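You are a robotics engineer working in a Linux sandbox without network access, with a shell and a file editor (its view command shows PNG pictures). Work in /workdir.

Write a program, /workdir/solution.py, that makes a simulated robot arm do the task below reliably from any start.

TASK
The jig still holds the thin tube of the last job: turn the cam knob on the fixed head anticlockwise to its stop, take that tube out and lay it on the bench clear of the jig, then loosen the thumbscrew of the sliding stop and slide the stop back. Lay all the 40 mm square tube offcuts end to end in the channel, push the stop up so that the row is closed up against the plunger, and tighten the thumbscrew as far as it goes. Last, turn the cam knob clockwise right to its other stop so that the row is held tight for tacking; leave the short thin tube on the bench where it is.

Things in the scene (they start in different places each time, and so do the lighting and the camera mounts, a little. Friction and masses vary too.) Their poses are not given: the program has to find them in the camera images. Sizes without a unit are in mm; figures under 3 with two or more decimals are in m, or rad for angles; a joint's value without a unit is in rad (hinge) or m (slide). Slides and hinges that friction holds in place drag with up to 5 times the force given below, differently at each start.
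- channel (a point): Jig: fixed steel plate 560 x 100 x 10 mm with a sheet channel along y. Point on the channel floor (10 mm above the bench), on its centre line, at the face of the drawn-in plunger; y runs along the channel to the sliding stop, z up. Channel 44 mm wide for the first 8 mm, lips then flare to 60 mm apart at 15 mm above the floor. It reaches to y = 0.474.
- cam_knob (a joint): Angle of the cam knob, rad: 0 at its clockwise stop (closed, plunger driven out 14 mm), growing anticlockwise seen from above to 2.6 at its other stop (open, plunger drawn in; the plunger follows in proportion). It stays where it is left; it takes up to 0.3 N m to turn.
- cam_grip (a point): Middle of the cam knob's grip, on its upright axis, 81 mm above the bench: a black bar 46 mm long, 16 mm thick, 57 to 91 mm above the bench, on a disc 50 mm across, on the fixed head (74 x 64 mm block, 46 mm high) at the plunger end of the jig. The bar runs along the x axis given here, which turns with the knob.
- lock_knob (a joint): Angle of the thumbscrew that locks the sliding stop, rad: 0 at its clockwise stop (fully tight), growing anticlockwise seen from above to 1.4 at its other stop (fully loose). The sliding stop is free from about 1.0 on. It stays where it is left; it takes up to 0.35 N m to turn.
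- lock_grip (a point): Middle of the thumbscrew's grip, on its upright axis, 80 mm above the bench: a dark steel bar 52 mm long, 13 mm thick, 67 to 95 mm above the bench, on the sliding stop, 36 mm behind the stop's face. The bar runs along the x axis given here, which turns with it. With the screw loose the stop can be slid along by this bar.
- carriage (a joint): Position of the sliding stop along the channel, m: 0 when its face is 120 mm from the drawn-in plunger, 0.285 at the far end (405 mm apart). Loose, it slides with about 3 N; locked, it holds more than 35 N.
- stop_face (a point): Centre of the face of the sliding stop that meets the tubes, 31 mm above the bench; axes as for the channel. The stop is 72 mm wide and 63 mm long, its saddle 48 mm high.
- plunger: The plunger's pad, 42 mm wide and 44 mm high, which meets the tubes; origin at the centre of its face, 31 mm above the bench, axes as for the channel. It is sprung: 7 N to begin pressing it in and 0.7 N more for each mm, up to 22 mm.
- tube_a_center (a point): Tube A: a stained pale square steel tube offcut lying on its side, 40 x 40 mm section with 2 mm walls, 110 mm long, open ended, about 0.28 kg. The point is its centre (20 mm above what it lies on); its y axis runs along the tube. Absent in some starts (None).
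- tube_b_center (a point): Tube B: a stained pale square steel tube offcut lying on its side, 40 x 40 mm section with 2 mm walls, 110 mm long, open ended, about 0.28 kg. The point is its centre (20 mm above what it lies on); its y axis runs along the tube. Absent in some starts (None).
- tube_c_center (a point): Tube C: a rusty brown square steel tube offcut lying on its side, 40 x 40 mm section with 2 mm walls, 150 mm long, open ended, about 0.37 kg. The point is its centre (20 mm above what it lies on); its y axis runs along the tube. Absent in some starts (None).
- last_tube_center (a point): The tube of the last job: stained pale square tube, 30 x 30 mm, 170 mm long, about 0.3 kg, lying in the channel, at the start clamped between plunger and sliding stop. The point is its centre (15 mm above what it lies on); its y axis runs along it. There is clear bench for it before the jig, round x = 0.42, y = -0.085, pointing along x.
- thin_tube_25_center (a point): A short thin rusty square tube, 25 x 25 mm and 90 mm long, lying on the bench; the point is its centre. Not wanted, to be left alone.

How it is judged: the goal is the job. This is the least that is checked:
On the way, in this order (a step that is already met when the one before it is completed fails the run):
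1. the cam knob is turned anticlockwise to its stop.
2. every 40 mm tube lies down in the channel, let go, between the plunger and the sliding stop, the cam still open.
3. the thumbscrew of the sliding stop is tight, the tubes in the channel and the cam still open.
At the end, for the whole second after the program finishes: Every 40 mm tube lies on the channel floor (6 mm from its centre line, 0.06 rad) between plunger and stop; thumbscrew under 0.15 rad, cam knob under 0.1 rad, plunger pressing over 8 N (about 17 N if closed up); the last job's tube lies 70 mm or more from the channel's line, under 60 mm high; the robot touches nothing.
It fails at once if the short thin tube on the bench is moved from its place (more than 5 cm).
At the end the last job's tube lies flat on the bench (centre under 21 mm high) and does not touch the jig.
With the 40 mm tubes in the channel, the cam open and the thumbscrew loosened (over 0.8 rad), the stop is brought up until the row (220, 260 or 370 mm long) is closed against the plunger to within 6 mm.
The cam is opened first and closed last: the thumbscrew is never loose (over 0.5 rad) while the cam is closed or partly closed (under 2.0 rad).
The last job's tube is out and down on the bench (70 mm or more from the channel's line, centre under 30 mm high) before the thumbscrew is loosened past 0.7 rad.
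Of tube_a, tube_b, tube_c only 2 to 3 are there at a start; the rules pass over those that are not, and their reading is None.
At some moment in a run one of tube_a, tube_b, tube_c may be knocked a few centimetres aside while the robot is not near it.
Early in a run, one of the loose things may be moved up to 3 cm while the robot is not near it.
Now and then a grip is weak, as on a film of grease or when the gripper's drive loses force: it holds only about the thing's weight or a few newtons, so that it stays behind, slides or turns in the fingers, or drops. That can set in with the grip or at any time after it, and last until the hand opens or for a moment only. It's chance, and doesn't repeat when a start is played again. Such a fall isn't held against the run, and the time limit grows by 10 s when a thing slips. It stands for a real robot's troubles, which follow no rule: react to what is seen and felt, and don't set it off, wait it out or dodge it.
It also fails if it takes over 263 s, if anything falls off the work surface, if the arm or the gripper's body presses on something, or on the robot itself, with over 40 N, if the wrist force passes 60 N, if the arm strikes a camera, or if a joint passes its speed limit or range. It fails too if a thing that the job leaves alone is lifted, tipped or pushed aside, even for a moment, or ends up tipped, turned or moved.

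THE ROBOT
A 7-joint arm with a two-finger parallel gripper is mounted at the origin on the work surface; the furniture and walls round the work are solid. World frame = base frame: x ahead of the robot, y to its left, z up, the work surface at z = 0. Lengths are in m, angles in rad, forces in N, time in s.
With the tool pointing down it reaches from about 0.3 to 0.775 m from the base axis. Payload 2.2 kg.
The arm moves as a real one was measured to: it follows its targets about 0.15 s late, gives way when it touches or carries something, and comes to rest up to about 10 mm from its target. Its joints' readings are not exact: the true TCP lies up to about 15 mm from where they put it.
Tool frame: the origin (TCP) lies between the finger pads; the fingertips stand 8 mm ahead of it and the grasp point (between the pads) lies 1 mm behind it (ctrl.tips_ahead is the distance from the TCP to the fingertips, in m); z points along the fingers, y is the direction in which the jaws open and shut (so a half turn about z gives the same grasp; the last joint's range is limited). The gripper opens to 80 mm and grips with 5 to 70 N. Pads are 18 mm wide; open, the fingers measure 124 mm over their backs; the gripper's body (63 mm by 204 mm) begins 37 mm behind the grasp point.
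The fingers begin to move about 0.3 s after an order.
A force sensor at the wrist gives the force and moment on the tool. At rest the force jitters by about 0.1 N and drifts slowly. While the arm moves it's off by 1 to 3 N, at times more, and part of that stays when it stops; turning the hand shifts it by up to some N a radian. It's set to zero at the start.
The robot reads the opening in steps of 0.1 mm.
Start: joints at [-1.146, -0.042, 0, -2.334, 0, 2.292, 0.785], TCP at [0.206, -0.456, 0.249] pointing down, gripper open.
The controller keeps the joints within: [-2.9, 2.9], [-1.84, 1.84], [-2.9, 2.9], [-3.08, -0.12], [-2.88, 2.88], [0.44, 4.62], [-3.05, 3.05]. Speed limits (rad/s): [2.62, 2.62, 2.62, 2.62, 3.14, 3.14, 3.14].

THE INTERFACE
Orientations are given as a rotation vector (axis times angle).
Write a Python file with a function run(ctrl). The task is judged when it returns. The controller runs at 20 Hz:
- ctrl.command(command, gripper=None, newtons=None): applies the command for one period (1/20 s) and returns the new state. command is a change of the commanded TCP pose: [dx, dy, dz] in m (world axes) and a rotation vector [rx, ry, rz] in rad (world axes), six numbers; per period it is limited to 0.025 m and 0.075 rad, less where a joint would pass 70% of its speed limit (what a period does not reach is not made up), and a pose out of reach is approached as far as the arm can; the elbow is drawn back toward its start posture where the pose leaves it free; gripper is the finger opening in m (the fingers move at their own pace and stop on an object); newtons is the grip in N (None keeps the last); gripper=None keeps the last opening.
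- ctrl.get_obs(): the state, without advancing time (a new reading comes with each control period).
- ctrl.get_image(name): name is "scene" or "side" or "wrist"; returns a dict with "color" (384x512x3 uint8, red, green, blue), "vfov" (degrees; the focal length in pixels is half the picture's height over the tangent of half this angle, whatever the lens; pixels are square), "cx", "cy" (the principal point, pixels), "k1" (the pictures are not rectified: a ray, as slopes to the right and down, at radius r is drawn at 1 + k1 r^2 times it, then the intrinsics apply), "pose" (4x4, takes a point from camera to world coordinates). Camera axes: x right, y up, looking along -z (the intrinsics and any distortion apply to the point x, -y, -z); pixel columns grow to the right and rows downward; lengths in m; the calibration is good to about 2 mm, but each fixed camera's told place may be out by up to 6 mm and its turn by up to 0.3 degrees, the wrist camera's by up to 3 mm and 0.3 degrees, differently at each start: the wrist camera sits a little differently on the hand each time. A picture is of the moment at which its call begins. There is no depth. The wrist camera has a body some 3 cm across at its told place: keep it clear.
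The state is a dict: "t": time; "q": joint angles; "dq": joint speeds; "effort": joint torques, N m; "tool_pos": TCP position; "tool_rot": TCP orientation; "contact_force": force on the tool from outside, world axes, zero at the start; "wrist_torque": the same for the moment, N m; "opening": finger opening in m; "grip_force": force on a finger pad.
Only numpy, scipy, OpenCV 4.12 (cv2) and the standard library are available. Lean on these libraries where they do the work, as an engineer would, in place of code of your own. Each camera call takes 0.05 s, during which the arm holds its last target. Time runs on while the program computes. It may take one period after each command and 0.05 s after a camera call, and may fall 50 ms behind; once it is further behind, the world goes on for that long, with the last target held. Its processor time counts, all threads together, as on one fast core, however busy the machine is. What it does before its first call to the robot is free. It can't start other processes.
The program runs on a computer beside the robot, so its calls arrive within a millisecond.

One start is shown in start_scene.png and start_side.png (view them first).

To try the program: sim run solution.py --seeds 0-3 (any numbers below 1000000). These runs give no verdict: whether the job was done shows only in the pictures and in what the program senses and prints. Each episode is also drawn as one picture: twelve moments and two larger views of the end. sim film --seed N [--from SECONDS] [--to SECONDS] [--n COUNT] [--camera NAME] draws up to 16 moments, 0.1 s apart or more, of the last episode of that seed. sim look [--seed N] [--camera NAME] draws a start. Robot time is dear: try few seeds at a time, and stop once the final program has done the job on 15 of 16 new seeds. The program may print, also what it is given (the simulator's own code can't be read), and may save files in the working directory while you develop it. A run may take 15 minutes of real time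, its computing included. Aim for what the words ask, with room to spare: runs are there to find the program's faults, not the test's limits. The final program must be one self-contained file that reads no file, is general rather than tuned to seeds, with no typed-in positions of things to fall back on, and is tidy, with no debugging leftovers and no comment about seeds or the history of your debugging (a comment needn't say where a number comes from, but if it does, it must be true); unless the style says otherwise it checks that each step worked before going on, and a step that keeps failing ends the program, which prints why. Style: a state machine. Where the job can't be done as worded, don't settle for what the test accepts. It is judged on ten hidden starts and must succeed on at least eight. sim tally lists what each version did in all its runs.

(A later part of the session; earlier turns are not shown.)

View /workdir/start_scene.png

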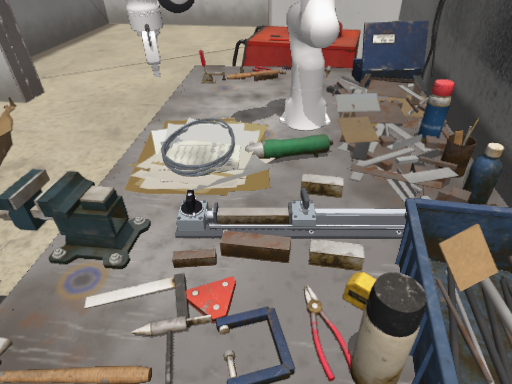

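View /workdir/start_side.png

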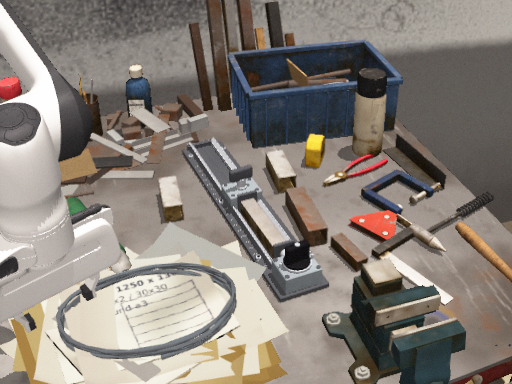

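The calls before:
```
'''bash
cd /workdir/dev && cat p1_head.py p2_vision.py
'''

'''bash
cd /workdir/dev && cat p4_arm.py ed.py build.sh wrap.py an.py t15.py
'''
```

```text
"""Reload a tube-welding jig: a state machine that works from the wrist camera and the force sensor.

The bolt heads and screws of the jig serve as landmarks. Every picture of them refines the jig's
pose, the joint offsets and the camera mount, so that arm and jig share one accurate frame.
Tubes and knob bars are found by matching the edges of boxes to the pictures.
"""
from collections import Counter, deque, namedtuple

import cv2
import numpy as np
from scipy.ndimage import gaussian_filter, gaussian_filter1d, maximum_filter
from scipy.optimize import least_squares, minimize
from scipy.spatial.transform import Rotation

cv2.setNumThreads(1)

# Arm: modified Denavit-Hartenberg rows (a, d, alpha), flange to TCP, and the period.
DH = [(0, 0.333, 0), (0, 0, -np.pi / 2), (0, 0.316, np.pi / 2), (0.0825, 0, np.pi / 2),
      (-0.0825, 0.384, -np.pi / 2), (0, 0, np.pi / 2), (0.088, 0, np.pi / 2)]
TOOL_LENGTH, TOOL_TWIST = 0.2112, -np.pi / 4
DT = 0.05
SPEED_LIMITS = np.array([2.62, 2.62, 2.62, 2.62, 3.14, 3.14, 3.14])
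DEAD_BAND = np.array([0.001, 0.007, 0.001, 0.007, 0.010, 0.013, 0.010])  # friction leaves each joint this far behind

# Jig, in its own frame: origin on the bench under the face of the drawn-in plunger, y along the channel.
FLOOR_Z, LIP_Z = 0.010, 0.025
PLATE_HALF_WIDTH = 0.050
CAM_Y = -0.0461
LOCK_BEHIND_FACE = 0.036
STOP_MIN, STOP_MAX = 0.120, 0.405
LANDMARKS = ([("bolt", (x, y, 0.015)) for x in (-0.0411, 0.0411) for y in (0.035, 0.235, 0.435)]
             + [("screw", (x, CAM_Y + y, 0.0464)) for x in (-0.0308, 0.0308) for y in (-0.025, 0.025)]
             + [("dot", (0.0, CAM_Y, 0.0911))])
# Each landmark's concentric zones: their outer radii and their brightness.
PATTERNS = {"bolt": ((0.0025, 0.0054, 0.0068), (0.0, 1.0, 0.5)), "screw": ((0.0042, 0.0062), (0.0, 1.0)),
            "dot": ((0.0053, 0.0080), (1.0, 0.0))}
STOP_SCREWS = np.array([(x, y, 0.0483) for x in (-0.027, 0.027) for y in (0.0139, 0.0555)])  # from the face

Kind = namedtuple("Kind", "name side length most")  # `most`: how many of the kind there can be
PALE = Kind("pale offcut", 0.040, 0.110, 2)
RUSTY = Kind("rusty offcut", 0.040, 0.150, 1)
OLD = Kind("last job's tube", 0.030, 0.170, 1)
Tube = namedtuple("Tube", "kind pose score look", defaults=[None])
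UPRIGHT, ROLLED = "upright", "rolled"
LEAST_SCORE = {UPRIGHT: 0.5, ROLLED: 0.6}  # edge score needed; the colours of a rolled tube say less

Knob = namedtuple("Knob", "name length thickness bottom top rounding travel")
CAM = Knob("cam knob", 0.046, 0.016, 0.057, 0.091, 0.003, 2.6)
LOCK = Knob("thumbscrew", 0.052, 0.013, 0.067, 0.095, 0.004, 1.4)

SPHERE = Rotation.random(400, rng=0).apply((0, 0, 1))  # directions all round, for rounding corners

# A gripped tube: its centre lies `along` towards the camera from the TCP and `below` it.
Hold = namedtuple("Hold", "kind along below picked_at")

ACROSS = -np.pi / 2  # hand yaw with the jaws across the channel and the camera towards the plunger end
# Hand postures from which the wrist camera covers the bench in front of the robot.
FIRST_LOOKS = [(0.58, -0.16, 0.33, ACROSS, 0), (0.60, 0.04, 0.33, -1.2, 0), (0.63, 0.05, 0.34, 0, 0),
               (0.60, -0.13, 0.32, 0, 0)]
CLEAR_BENCH = (0.42, -0.085)  # the free place for the last job's tube that the task names
CLEAR_Z = 0.15  # TCP height from which the empty hand may move about
CARRY_CLEARANCE = 0.062  # height of a carried tube's underside
KNOB_OPENING = 0.045  # jaw opening round a knob's bar
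TUBE_GRIP = 60  # N
LOOSE = 1.27  # thumbscrew angle at which the stop is slid
STOP_TORQUE = 0.8  # N m, well above a knob's friction: the knob stands against its stop


class StepFailed(Exception):
    """A step did not have its effect; it may be tried again."""


# ---------------------------------------------------------------- geometry

def pose(position=(0, 0, 0), rotvec=(0, 0, 0)):
    T = np.eye(4)
    T[:3, :3] = cv2.Rodrigues(np.array(rotvec, float))[0]
    T[:3, 3] = position
    return T


def planar(x, y, z=0.0, yaw=0.0):
    return pose((x, y, z), (0, 0, yaw))


def apply(T, points):
    return np.asarray(points) @ T[:3, :3].T + T[:3, 3]


def yaw_of(T):
    return np.arctan2(T[1, 0], T[0, 0])


def wrap(angle, period=2 * np.pi):
    return (angle + period / 2) % period - period / 2


def difference(A, B):
    """Translation and rotation vector, in world axes, that take pose B to pose A."""
    return np.r_[A[:3, 3] - B[:3, 3], Rotation.from_matrix(A[:3, :3] @ B[:3, :3].T).as_rotvec()]


def displaced(T, step):
    """Pose T moved by a translation and turned about its own origin, both in world axes."""
    out = pose(T[:3, 3] + step[:3], step[3:])
    out[:3, :3] = out[:3, :3] @ T[:3, :3]
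    return out


def hand_pose(position, yaw, lean=0.0):
    """Tool pointing down with the camera towards `yaw`; a lean tips the hand away from the camera's side."""
    return planar(*position, yaw) @ pose(rotvec=(0, -lean, 0)) @ pose(rotvec=(np.pi, 0, 0))


def joint_frames(q):
    """Poses of the seven joints' frames, for joint angles of shape (..., 7)."""
    frames, T = [], np.eye(4)
    for (a, d, alpha), angle in zip(DH, np.moveaxis(q, -1, 0)):
        turn = np.zeros(np.shape(angle) + (4, 4)) + np.eye(4)
        turn[..., 0, 0] = turn[..., 1, 1] = np.cos(angle)
        turn[..., 1, 0] = np.sin(angle)
        turn[..., 0, 1] = -turn[..., 1, 0]
        turn[..., 2, 3] = d
        T = T @ pose((a, 0, 0), (alpha, 0, 0)) @ turn
        frames.append(T)
    return frames


def forward_kinematics(q):
    return joint_frames(q)[-1] @ planar(0, 0, TOOL_LENGTH, TOOL_TWIST)


def jacobian(q):
    frames = np.array(joint_frames(q))
    axes, tcp = frames[:, :3, 2], apply(frames[-1], (0, 0, TOOL_LENGTH))
    return np.hstack([np.cross(axes, tcp - frames[:, :3, 3]), axes]).T


# ---------------------------------------------------------------- pictures

def structure_tensor(image):
    """Products of the gradients to the right (x) and downward (y), summed over the channels: xx, xy, yy."""
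    gx, gy = (cv2.Sobel(image, cv2.CV_32F, *order, scale=1 / 8) for order in ((1, 0), (0, 1)))
    return cv2.merge([cv2.transform(g, np.ones((1, image.shape[2]))) for g in (gx * gx, gx * gy, gy * gy)])


class View:
    """One wrist picture, with the joint readings it was taken at."""

    FINGER_ROW = 288  # the fingers hide part of the rows below

    def __init__(self, image, q):
        self.q = np.array(q)
        self.pose = np.array(image["pose"])
        self.mount = np.linalg.inv(forward_kinematics(self.q)) @ self.pose
        self.rgb = image["color"].astype(np.float32)
        self.focal = len(self.rgb) / 2 / np.tan(np.radians(image["vfov"]) / 2)
        self.centre = np.array([image["cx"], image["cy"]])
        self.k1 = image["k1"]
        # On a logarithmic scale a feature has the same contrast in light and in shadow.
        log = np.log(self.rgb + 12)
        self.grey = cv2.transform(log, np.full((1, 3), 1 / 3))
        # Brightness and, weighted up because rust differs from the bench in little else, red against blue.
        self.tones = cv2.GaussianBlur(cv2.merge([self.grey, 2 * (log[..., 0] - log[..., 2])]), (0, 0), 0.8)
        self.tensor = structure_tensor(self.tones)

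    def pixels(self, camera_points):
        slope = camera_points[..., :2] / camera_points[..., 2:] * (-1, 1)
        r2 = np.minimum(slope[..., :1] ** 2 + slope[..., 1:] ** 2, 2.0)
        return self.centre + self.focal * slope * (1 + self.k1 * r2)

    def project(self, points):
        return self.pixels((points - self.pose[:3, 3]) @ self.pose[:3, :3])

    def shows(self, uv, margin=3):
        return ((uv[..., 0] > margin) & (uv[..., 0] < self.rgb.shape[1] - 1 - margin)
                & (uv[..., 1] > margin) & (uv[..., 1] < self.FINGER_ROW - margin))


def sample(image, uv):
    """Values of an image at a list or a grid of pixel positions."""
    grid = uv.astype(np.float32).reshape(len(uv), -1, 2)
    values = cv2.remap(image, grid, None, cv2.INTER_LINEAR, borderMode=cv2.BORDER_REPLICATE)
    return values.reshape(uv.shape[:-1] + image.shape[2:])


def plane_grid(xs, ys, z):
    return np.stack(np.broadcast_arrays(xs[:, None], ys[None, :], z), -1)


def landmark_response(view, kind, grid, step):
    """Normalised correlation of a round landmark's pattern with the picture, at each point of a level grid."""
    radii, levels = PATTERNS[kind]
    n = int(radii[-1] / step)
    r = np.hypot(*np.mgrid[-n:n + 1, -n:n + 1]) * step
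    window = (r <= radii[-1]) / np.sum(r <= radii[-1])
    pattern = gaussian_filter(np.take(levels, np.searchsorted(radii[:-1], r)), 0.0007 / step)
    pattern -= np.sum(window * pattern)
    pattern /= np.sqrt(np.sum(window * pattern ** 2))
    uv = view.project(grid)
    patch = sample(view.grey, uv)
    patch -= patch.mean()
    variance = cv2.filter2D(patch * patch, -1, window) - cv2.filter2D(patch, -1, window) ** 2
    match = cv2.filter2D(patch, -1, window * pattern) / np.sqrt(np.maximum(variance, 0.05 ** 2))
    return np.maximum(match, 0) * view.shows(uv, 6)


def find_landmark(view, kind, point, reach):
    """Pixel position of the landmark expected within `reach` of a point, or None."""
    if not view.shows(view.project(point), 8):
        return None
    step = 0.0004
    offsets = np.arange(-reach - 0.009, reach + 0.009, step)
    grid = point + plane_grid(offsets, offsets, 0.0)
    match = landmark_response(view, kind, grid, step)
    near = np.abs(offsets) <= reach
    i, j = np.unravel_index((match * np.outer(near, near)).argmax(), match.shape)
    if match[i, j] < 0.72:
        return None
    around = np.s_[i - 2:i + 3, j - 2:j + 3]
    weight = np.maximum(match[around] - 0.85 * match[i, j], 0)
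    return view.project(np.average(grid[around].reshape(-1, 3), 0, weight.ravel()))


def search_jig(views):
    """Rough pose of the jig: where its landmarks together match best, anywhere in front of the robot."""
    step = 0.001
    xs, ys = np.arange(0.40, 0.76, step), np.arange(-0.40, 0.36, step)
    maps = {}
    for kind, (_, _, z) in dict(LANDMARKS).items():
        grid = plane_grid(xs, ys, z)
        best = np.max([landmark_response(view, kind, grid, step) for view in views], 0)
        maps[kind] = maximum_filter(best ** 4, 11)[::2, ::2]
    found = []
    for yaw in np.arange(-0.4, 0.4, 0.008):
        turn = planar(0, 0, 0, yaw)
        votes = sum(np.roll(maps[kind], -np.rint(apply(turn, point)[:2] / (2 * step)).astype(int), (0, 1))
                    for kind, point in LANDMARKS)
        i, j = np.unravel_index(votes.argmax(), votes.shape)
        found.append((votes[i, j], xs[2 * i], ys[2 * j], yaw))
    return np.array(max(found)[1:])


class Calibration:
    """Joint offsets, camera mount and jig pose, fitted to all sightings of the jig's landmarks."""

    # Prior spread of the offsets of joints 2 to 7 (that of joint 1 only turns the whole world) and of the mount.
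    SPREAD = np.array([0.015] * 5 + [0.005] + [0.002] * 3 + [0.004] * 3)

    def __init__(self):
        self.x = np.zeros(15)
        self.sightings = []

    @property
    def jig(self):
        return planar(self.x[12], self.x[13], 0, self.x[14])

    def tool(self, q):
        return forward_kinematics(q + np.r_[0, self.x[:6]])

    def correct(self, view):
        view.pose = self.tool(view.q) @ view.mount @ pose(self.x[6:9], self.x[9:12])

    def start(self, views):
        """Find the jig from scratch."""
        self.x[:] = 0
        for view in views:
            self.correct(view)
        self.x[12:] = search_jig(views)
        for reach in (0.016, 0.008, 0.004):
            self.sightings = []
            self.add(views, reach)
        if len({tuple(point) for _, point, _ in self.sightings}) < 7:
            raise StepFailed("the jig was not found in the pictures")

    def add(self, views, reach=0.004):
        """Take in the landmarks that these views show, fit again and correct the views' poses."""
        known = len(self.sightings)
        for view in views:
            self.correct(view)
            for kind, point in LANDMARKS:
                uv = find_landmark(view, kind, apply(self.jig, point), reach)
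                if uv is not None:
                    self.sightings.append((view, point, uv))
        if len(self.sightings) > known:
            self.fit()
        for view in views:
            self.correct(view)

    def fit(self):
        views, points, seen = zip(*self.sightings)
        q, mounts = np.array([v.q for v in views]), np.array([v.mount for v in views])
        points, seen = np.array(points), np.array(seen)

        def residuals(x):
            cameras = forward_kinematics(q + np.r_[0, x[:6]]) @ mounts @ pose(x[6:9], x[9:12])
            world = apply(planar(x[12], x[13], 0, x[14]), points)
            local = np.einsum("ni,nij->nj", world - cameras[:, :3, 3], cameras[:, :3, :3])
            return np.r_[((views[0].pixels(local) - seen) / 0.3).ravel(), x[:12] / self.SPREAD]

        self.x = least_squares(residuals, self.x, loss="soft_l1", x_scale=0.01, ftol=1e-4, max_nfev=25).x


def edge_strength(across, along):
    """0 to 1: how clearly squared gradients across and along a line show an edge there."""
    g = np.maximum(np.sqrt(np.maximum(across, 0)) - np.sqrt(np.maximum(along, 0)), 0)
    return g / (g + 0.03)


class BoxEdges:
    """The edges that views should show of a box near a given pose, and how well the pictures bear them out."""

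    def __init__(self, views, size, T, hidden_below):
        half = np.array(size) / 2
        self.parts = []
        for view in views:
            eye = apply(np.linalg.inv(T), view.pose[:3, 3])
            points, directions, labels = [], [], []
            for label, (axis, s1, s2) in enumerate((a, s1, s2) for a in range(3) for s1 in (-1, 1) for s2 in (-1, 1)):
                b, c = (axis + 1) % 3, (axis + 2) % 3
                if s1 * eye[b] > half[b] or s2 * eye[c] > half[c]:
                    edge = np.zeros((max(int(size[axis] / 0.005), 5), 3))
                    edge[:, axis] = np.linspace(0.002 - half[axis], half[axis] - 0.002, len(edge))
                    edge[:, b], edge[:, c] = s1 * half[b], s2 * half[c]
                    points.append(edge)
                    directions.append(np.tile(np.eye(3)[axis], (len(edge), 1)))
                    labels += [label] * len(edge)
            points, directions = np.vstack(points), np.vstack(directions)
            world = apply(T, points)
            uv = view.project(world)
            keep = view.shows(uv) & (world[:, 2] > hidden_below)
            if keep.any():
                tangent = (view.project(apply(T, points + 0.001 * directions)) - uv)[keep]
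                tx, ty = (tangent / np.linalg.norm(tangent, axis=1, keepdims=True)).T
                forms = np.array([[ty * ty, -2 * tx * ty, tx * tx], [tx * tx, 2 * tx * ty, ty * ty]])
                self.parts.append((view, points[keep], forms, np.array(labels)[keep]))

    def strengths(self, T):
        return np.concatenate([np.zeros(0)] + [
            edge_strength(*np.einsum("fkn,nk->fn", forms, sample(view.tensor, view.project(apply(T, points)))))
            for view, points, forms, _ in self.parts])

    def score(self, T):
        return self.strengths(T).mean() if self.parts else 0.0

    def by_edge(self, T, labels):
        """Mean strength of each of the given edges; 0 for one that no view shows."""
        strengths = self.strengths(T)
        owner = np.concatenate([np.zeros(0)] + [part[3] for part in self.parts])
        return np.array([strengths[owner == k].sum() / max((owner == k).sum(), 1) for k in labels])


def bar_contrast(view, knob, T):
    """How much darker the picture is just inside the outline of a knob's rounded bar than just outside it."""
    half = np.array([knob.length, knob.thickness, knob.top - knob.bottom]) / 2
    points = np.sign(SPHERE) * (half - knob.rounding) + knob.rounding * SPHERE
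    hull = cv2.convexHull(view.project(apply(T, points)).astype(np.float32))[:, 0]
    hull = np.vstack([hull, hull[:1]])
    arc = np.r_[0, np.linalg.norm(np.diff(hull, axis=0), axis=1).cumsum()]
    outline = np.column_stack([np.interp(np.linspace(0, arc[-1], 80, endpoint=False), arc, c) for c in hull.T])
    outward = (np.roll(outline, -1, 0) - np.roll(outline, 1, 0))[:, ::-1] * (1, -1)
    outward *= 1.8 / np.linalg.norm(outward, axis=1, keepdims=True)
    contrast = sample(view.grey, outline + outward) - sample(view.grey, outline - outward)
    return np.mean(np.tanh(contrast / 0.4) * view.shows(outline))


def bar_scores(views, knob, jig, y, angles):
    """Contrast of a knob's bar at each of these angles, in the view that shows it best."""
    poses = [jig @ planar(0, y, (knob.bottom + knob.top) / 2, angle) for angle in angles]
    return np.array([max(bar_contrast(view, knob, T) for view in views) for T in poses])


def find_bar_angle(views, knob, jig, y):
    """Angle of a knob's bar from the jig's x axis."""
    angles = knob.travel / 2 + np.arange(-np.pi / 2, np.pi / 2, 0.02)
    return angles[gaussian_filter1d(bar_scores(views, knob, jig, y, angles), 2, mode="wrap").argmax()]


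def find_stop(views, jig):
    """Distance of the sliding stop's face from the drawn-in plunger, from its saddle's screws and its dark bar."""
    step = 0.0005
    faces = np.arange(STOP_MIN - 0.005, STOP_MAX + 0.008, step)
    xs, ys = np.arange(-0.038, 0.038, step), np.arange(faces[0], faces[-1] + 0.07, step)
    grid = apply(jig, plane_grid(xs, ys, STOP_SCREWS[0, 2]))
    match = np.max([landmark_response(view, "screw", grid, step) for view in views], 0)
    screws = sum(np.interp(faces + y, ys, match[abs(xs - x) < 0.0015].max(0)) ** 3 for x, y, _ in STOP_SCREWS)
    peaks = np.flatnonzero(screws == maximum_filter(screws, 21))
    angles = np.linspace(0, LOCK.travel, 15)
    evidence, face = max((screws[k] + 3 * bar_scores(views, LOCK, jig, faces[k] + LOCK_BEHIND_FACE, angles).max(),
                          faces[k]) for k in peaks[np.argsort(-screws[peaks])[:4]])
    if evidence < 2.4:
        raise StepFailed("the sliding stop was not found in the pictures")
    return face


def rectangle_candidates(views, kinds, z, centre, reach):
    """Places on a level square round `centre` where the views show the outline of a tube's top."""
    step = 0.002
    offsets = np.arange(-reach - 0.08, reach + 0.08, step)
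    grid = plane_grid(centre[0] + offsets, centre[1] + offsets, z)
    n = len(offsets)
    tensor, count = np.zeros((n, n, 3), np.float32), np.zeros((n, n, 1), np.float32)
    for view in views:
        uv = view.project(grid)
        own = structure_tensor(sample(view.tones, uv))[..., ::-1]  # the world's x runs down the rows
        shown = view.shows(uv)[..., None]
        tensor += shown * own / (own[..., :1] + own[..., 2:] + 0.04 ** 2)
        count += shown
    tensor /= np.maximum(count, 1)
    middle = ((n - 1) / 2,) * 2
    best = {kind: np.zeros((2, n, n), np.float32) for kind in kinds}
    for yaw in np.arange(-np.pi / 2, np.pi / 2, np.pi / 60):
        turn = cv2.getRotationMatrix2D(middle, -np.degrees(yaw), 1)
        c, s = np.cos(2 * yaw), np.sin(2 * yaw)
        signed = cv2.warpAffine(cv2.transform(tensor, np.array([[c, 2 * s, -c]])), turn, (n, n))
        for kind in kinds:
            w, h = round(kind.side / step), round(kind.length / step)
            sides = np.maximum(cv2.blur(signed, (h - 4, 1)), 0)
            ends = np.maximum(-cv2.blur(signed, (1, w - 3)), 0)
            four = [np.roll(sides, w // 2, 0), np.roll(sides, w // 2 - w, 0),
                    np.roll(ends, h // 2, 1), np.roll(ends, h // 2 - h, 1)]
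            score = (four[0] + 0.1) * (four[1] + 0.1) * (four[2] + 0.1) * (four[3] + 0.1)
            score = cv2.warpAffine(score, turn, (n, n), flags=cv2.INTER_LINEAR | cv2.WARP_INVERSE_MAP)
            better = score > best[kind][0]
            best[kind][0][better], best[kind][1][better] = score[better], yaw
    found = []
    for kind, (score, yaws) in best.items():
        peaks = np.argwhere((score == maximum_filter(score, 9)) & (score > 0.003))
        found += [Tube(kind, planar(*grid[i, j, :2], z - kind.side / 2, yaws[i, j]), score[i, j])
                  for i, j in peaks if np.abs(offsets[[i, j]]).max() < reach]
    return sorted(found, key=lambda tube: -tube.score)
```

```text
# ---------------------------------------------------------------- arm

# Which of x, y, z and the three rotations are held to the goal.
NONE, ALL = np.zeros(6), np.ones(6)
ATTITUDE = np.array([0, 0, 0, 1, 1, 1.0])
LEVEL = np.array([1, 1, 0, 1, 1, 1.0])


class Arm:
    """Moves the calibrated TCP. A hand posture is (x, y, z, yaw, lean), with the yaw not wrapped."""

    LAG = 3  # periods by which the arm follows its targets
    MOST_TRIM = np.repeat((0.03, 0.08), 3)

    def __init__(self, ctrl, calibration):
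        self.ctrl, self.calibration = ctrl, calibration
        self.obs = ctrl.get_obs()
        self.commanded = pose(self.obs["tool_pos"], self.obs["tool_rot"])
        self.posture = np.r_[self.commanded[:3, 3], yaw_of(self.commanded), 0.0]
        self.goals = deque([self.commanded] * (self.LAG + 1), self.LAG + 1)
        self.trim = np.zeros(6)  # added to the goal, against sag or to give way to a force
        self.force_zero, self.torque_zero = np.zeros(3), np.zeros(3)
        self.tool = self.commanded
        self.jaws, self.newtons = 0.08, 40

    @property
    def force(self):
        return self.obs["contact_force"] - self.force_zero

    @property
    def torque(self):
        return self.obs["wrist_torque"] - self.torque_zero

    @property
    def opening(self):
        return self.obs["opening"]

    def tare(self):
        self.force_zero, self.torque_zero = np.array(self.obs["contact_force"]), np.array(self.obs["wrist_torque"])

    def step(self, posture=None, servo=ALL, give=None):
        """One period. `servo` selects the parts of the pose that are held to the goal, and `give` (3x3)
        the directions in which the hand yields to forces."""
        if posture is not None:
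            self.posture = np.array(posture, float)
        goal = hand_pose(self.posture[:3], *self.posture[3:])
        self.goals.append(goal)
        self.tool = self.calibration.tool(self.obs["q"])
        to_tool = jacobian(self.obs["q"])
        to_joints = np.linalg.pinv(to_tool)
        pace = np.linalg.norm(difference(goal, self.goals[0]) / np.repeat((0.004, 0.03), 3))
        self.trim += servo * 0.10 * difference(self.goals[0], self.tool) / (1 + pace ** 2)
        if give is not None:
            push = give @ self.force
            self.trim[:3] += np.clip(1e-4 * (push - np.clip(push, -3, 3)), -0.001, 0.001)
        self.trim = np.clip(self.trim, -self.MOST_TRIM, self.MOST_TRIM)
        behind = to_joints @ (servo * difference(goal, self.tool))
        friction = to_tool @ (DEAD_BAND * np.clip(behind / 0.003, -1, 1))
        misreading = difference(pose(self.obs["tool_pos"], self.obs["tool_rot"]), self.tool)
        change = difference(displaced(goal, self.trim + friction + misreading), self.commanded)
        change /= max(1, np.linalg.norm(change[:3]) / 0.024, np.linalg.norm(change[3:]) / 0.072,
                      np.max(np.abs(to_joints @ change) / (0.55 * SPEED_LIMITS * DT)))
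        self.commanded = displaced(self.commanded, change)
        self.obs = self.ctrl.command(change, gripper=self.jaws, newtons=self.newtons)
        self.tool = self.calibration.tool(self.obs["q"])

    def move(self, posture, speed=0.28, until=None, **how):
        """Go smoothly to a posture, at no more than `speed`. Returns False if `until` stopped the move."""
        start = self.posture
        span = np.array(posture) - start
        distance = np.linalg.norm(span[:3])
        seconds = np.pi / 2 * max(distance / speed, np.linalg.norm(span[3:]) / 1.3, np.sqrt(distance / 0.5), 0.15)
        for phase in np.linspace(0, np.pi, int(seconds / DT) + 2)[1:]:
            self.step(start + span * (1 - np.cos(phase)) / 2, **how)
            if until and until():
                return False
        return True

    def wait(self, seconds, **how):
        for _ in range(round(seconds / DT)):
            self.step(**how)

    def settle(self, tolerance=0.001, seconds=1.2):
        for n in range(round(seconds / DT)):
            self.step()
            error = difference(self.goals[-1], self.tool)
            if n >= self.LAG and np.linalg.norm(error[:3]) < tolerance and np.linalg.norm(error[3:]) < 15 * tolerance:
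                return

    def bumped(self):
        return np.linalg.norm(self.force) > 12

    def back_off(self):
        """Drop whatever part of the last move the arm could not follow."""
        self.posture = np.r_[self.tool[:3, 3], self.posture[3:]]
        self.goals.extend([hand_pose(self.posture[:3], *self.posture[3:])] * (self.LAG + 1))

    def go(self, posture, speed=0.28, until=None):
        """A move through free space; fails on a collision."""
        done = self.move(posture, speed, lambda: self.bumped() or bool(until and until()))
        if not done and self.bumped():
            self.back_off()
            raise StepFailed("the hand ran into something")
        return done

    def rise(self, z):
        if self.posture[2] < z:
            self.move(np.r_[self.posture[:2], z, self.posture[3:]], 0.2)

    def travel(self, posture):
        """Reach a posture from above, clear of everything on the bench."""
        self.rise(CLEAR_Z)
        self.go(np.r_[posture[:2], max(posture[2], CLEAR_Z), posture[3:]])
        if posture[2] < CLEAR_Z:
            self.go(posture, 0.2)

    def grip(self, newtons, **how):
        """Close the jaws until they stand still; returns the opening."""
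        self.jaws, self.newtons = 0.0, newtons
        recent = deque(maxlen=3)
        for n in range(50):
            self.step(**how)
            recent.append(self.opening)
            if n > 10 and np.ptp(recent) < 0.00025:
                break
        return self.opening

    def release(self, opening):
        self.jaws = opening
        for _ in range(40):
            self.step(servo=NONE)
            if self.opening > opening - 0.003:
                break

    def look(self, posture=None):
        """A picture from rest, taken into the calibration once the jig is known."""
        if posture is not None:
            self.travel(np.array(posture, float))
        for n in range(16):
            self.step(servo=NONE)
            if n >= self.LAG and np.abs(self.obs["dq"]).max() < 0.025:
                break
        q = self.ctrl.get_obs()["q"]
        view = View(self.ctrl.get_image("wrist"), q)
        if self.calibration.sightings:
            self.calibration.add([view])
        return view


def sub(f,*pairs):
    s=open(f).read()
    for a,b in zip(pairs[::2],pairs[1::2]):
        assert s.count(a)==1,(f,a,s.count(a))
        s=s.replace(a,b)
    open(f,'w').write(s)
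def between(f,a,b,new):
    s=open(f).read();i=s.index(a);j=s.index(b,i) if b else len(s);open(f,'w').write(s[:i]+new+s[j:])
cd /workdir/dev; cat p1_head.py p2_vision.py p3_tubes.py p4_arm.py p5_job.py > ../solution.py; cat ../solution.py wrap.py $1 > devrun.py


_run = run
class _Rec:
    def __init__(s,c): s.c=c;s.tips_ahead=c.tips_ahead;s.log=[];s.ims=[];s.job=None;s.hook=None
    def get_obs(s): return s.c.get_obs()
    def command(s,cmd,gripper=None,newtons=None):
        if s.hook: gripper,newtons=s.hook(s,gripper,newtons)
        o=s.c.command(cmd,gripper=gripper,newtons=newtons);a=s.job.arm
        s.log.append(dict(o,posture=a.posture.copy(),trim=a.trim.copy(),f0=a.force_zero,m0=a.torque_zero,x=s.job.calibration.x.copy(),jaws=gripper));return o
    def get_image(s,n):
        o=s.c.get_obs();im=s.c.get_image(n);s.ims.append(dict(im,obs=o,name=n,x=s.job.calibration.x.copy()));return im
def run(ctrl):
    import pickle,traceback,time
    r=_Rec(ctrl);r.job=Job(r);r.hook=globals().get('_hook')
    try: r.job.run()
    except Exception: print(traceback.format_exc())
    n='r%05d'%(int(r.ims[0]['color'][100].sum())%100000);print('saved',n)
    pickle.dump(dict(log=r.log,ims=r.ims,x=r.job.calibration.x,tint=r.job.tint),open(f'/workdir/dev/data/{n}.pkl','wb'))
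import sys,time,pickle
exec(open('/workdir/solution.py').read())
np.set_printoptions(precision=3,suppress=True,linewidth=200)
def load(n): return pickle.load(open(f'/workdir/dev/data/{n}.pkl','rb'))
def views(d):
    V=[]
    for im in d['ims']:
        C=Calibration();C.x=d['x'];v=View(im,im['obs']['q']);C.correct(v);v.t=im['obs']['t'];V.append(v)
    C=Calibration();C.x=d['x'];return V,C
def dump(d,t0,t1,k=2):
    for o in [o for o in d['log'] if t0<=o['t']<=t1][::k]:
        C=Calibration();C.x=o['x'];T=C.tool(o['q']);p=o['posture'];e=difference(T,hand_pose(p[:3],*p[3:]))
        print('%.2f'%o['t'],'z%.0f yaw%.2f'%(p[2]*1e3,p[3]),'e',(e*1e3).round(1),'trim',(o['trim']*1e3).round(0),'F',(o['contact_force']-o['f0']).round(1),'M',(o['wrist_torque']-o['m0']).round(2),'%.1f %.0f'%(o['opening']*1e3,o['grip_force']))
def sheet(d,idx=None,cols=4,s=1,name='m'):
    I=[]
    for i in idx or range(len(d['ims'])):
        im=d['ims'][i];a=cv2.resize(im['color'],None,fx=s,fy=s,interpolation=cv2.INTER_AREA if s<1 else cv2.INTER_CUBIC);cv2.putText(a,'%d t%.1f'%(i,im['obs']['t']),(5,20),0,.7,(255,0,0),2);I.append(a)
    while len(I)%cols:I.append(I[0]*0)
    cv2.imwrite(f'/workdir/pics/{name}.png',np.vstack([np.hstack(I[i:i+cols]) for i in range(0,len(I),cols)])[:,:,::-1])
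exec(open('t7.py').read().split("if __name")[0]);import glob,os,inspect
src=open('p2_vision.py').read();src=src[src.index('def find_stop'):src.index('def rectangle_c')].replace('evidence, face = max((','return sorted((').replace('[:4]])','[:4]])[::-1]');exec(src)
LEAST_SCORE[UPRIGHT]=.3
for f in sorted(glob.glob('data/r*.pkl')):
    n=os.path.basename(f)[:-4]
    if n in('r68774','r74268'):continue
    d=load(n);V,C=views(d);J=C.jig;tint=d['tint'];s=''
    for vs in [V[:4]]+[[v] for v in V if abs(C.tool(v.q)[2,2])<.92]:
        e=find_stop(vs,J);s+=' %.0f:%.1f/%.1f'%(e[0][1]*1e3,e[0][0],e[1][0])
    sets=[V[:2],V[2:4]]+[V[i:i+2] for i in range(4,len(V)-1) if abs(C.tool(V[i].q)[2,3]-.33)<.01 and abs(C.tool(V[i+1].q)[2,3]-.33)<.01];w=''
    for vs in sets:
        c=find_flat_tubes(vs,[PALE._replace(most=9),RUSTY],J,tint,apply(J,(0,.24,0)),.23)
        old=Tube(OLD,planar(.415,-.085,.015,np.pi/2),.64)
        w+=' '.join('%s%.2f%s'%(t.kind.name[0],t.score,(np.linalg.inv(J)@t.pose)[:2,3].round(2)) for t in distinct(c+[old]) if t.score<.58 and not in_channel(t.pose,J))
    print(n,s,'\n      weak:',w)
```

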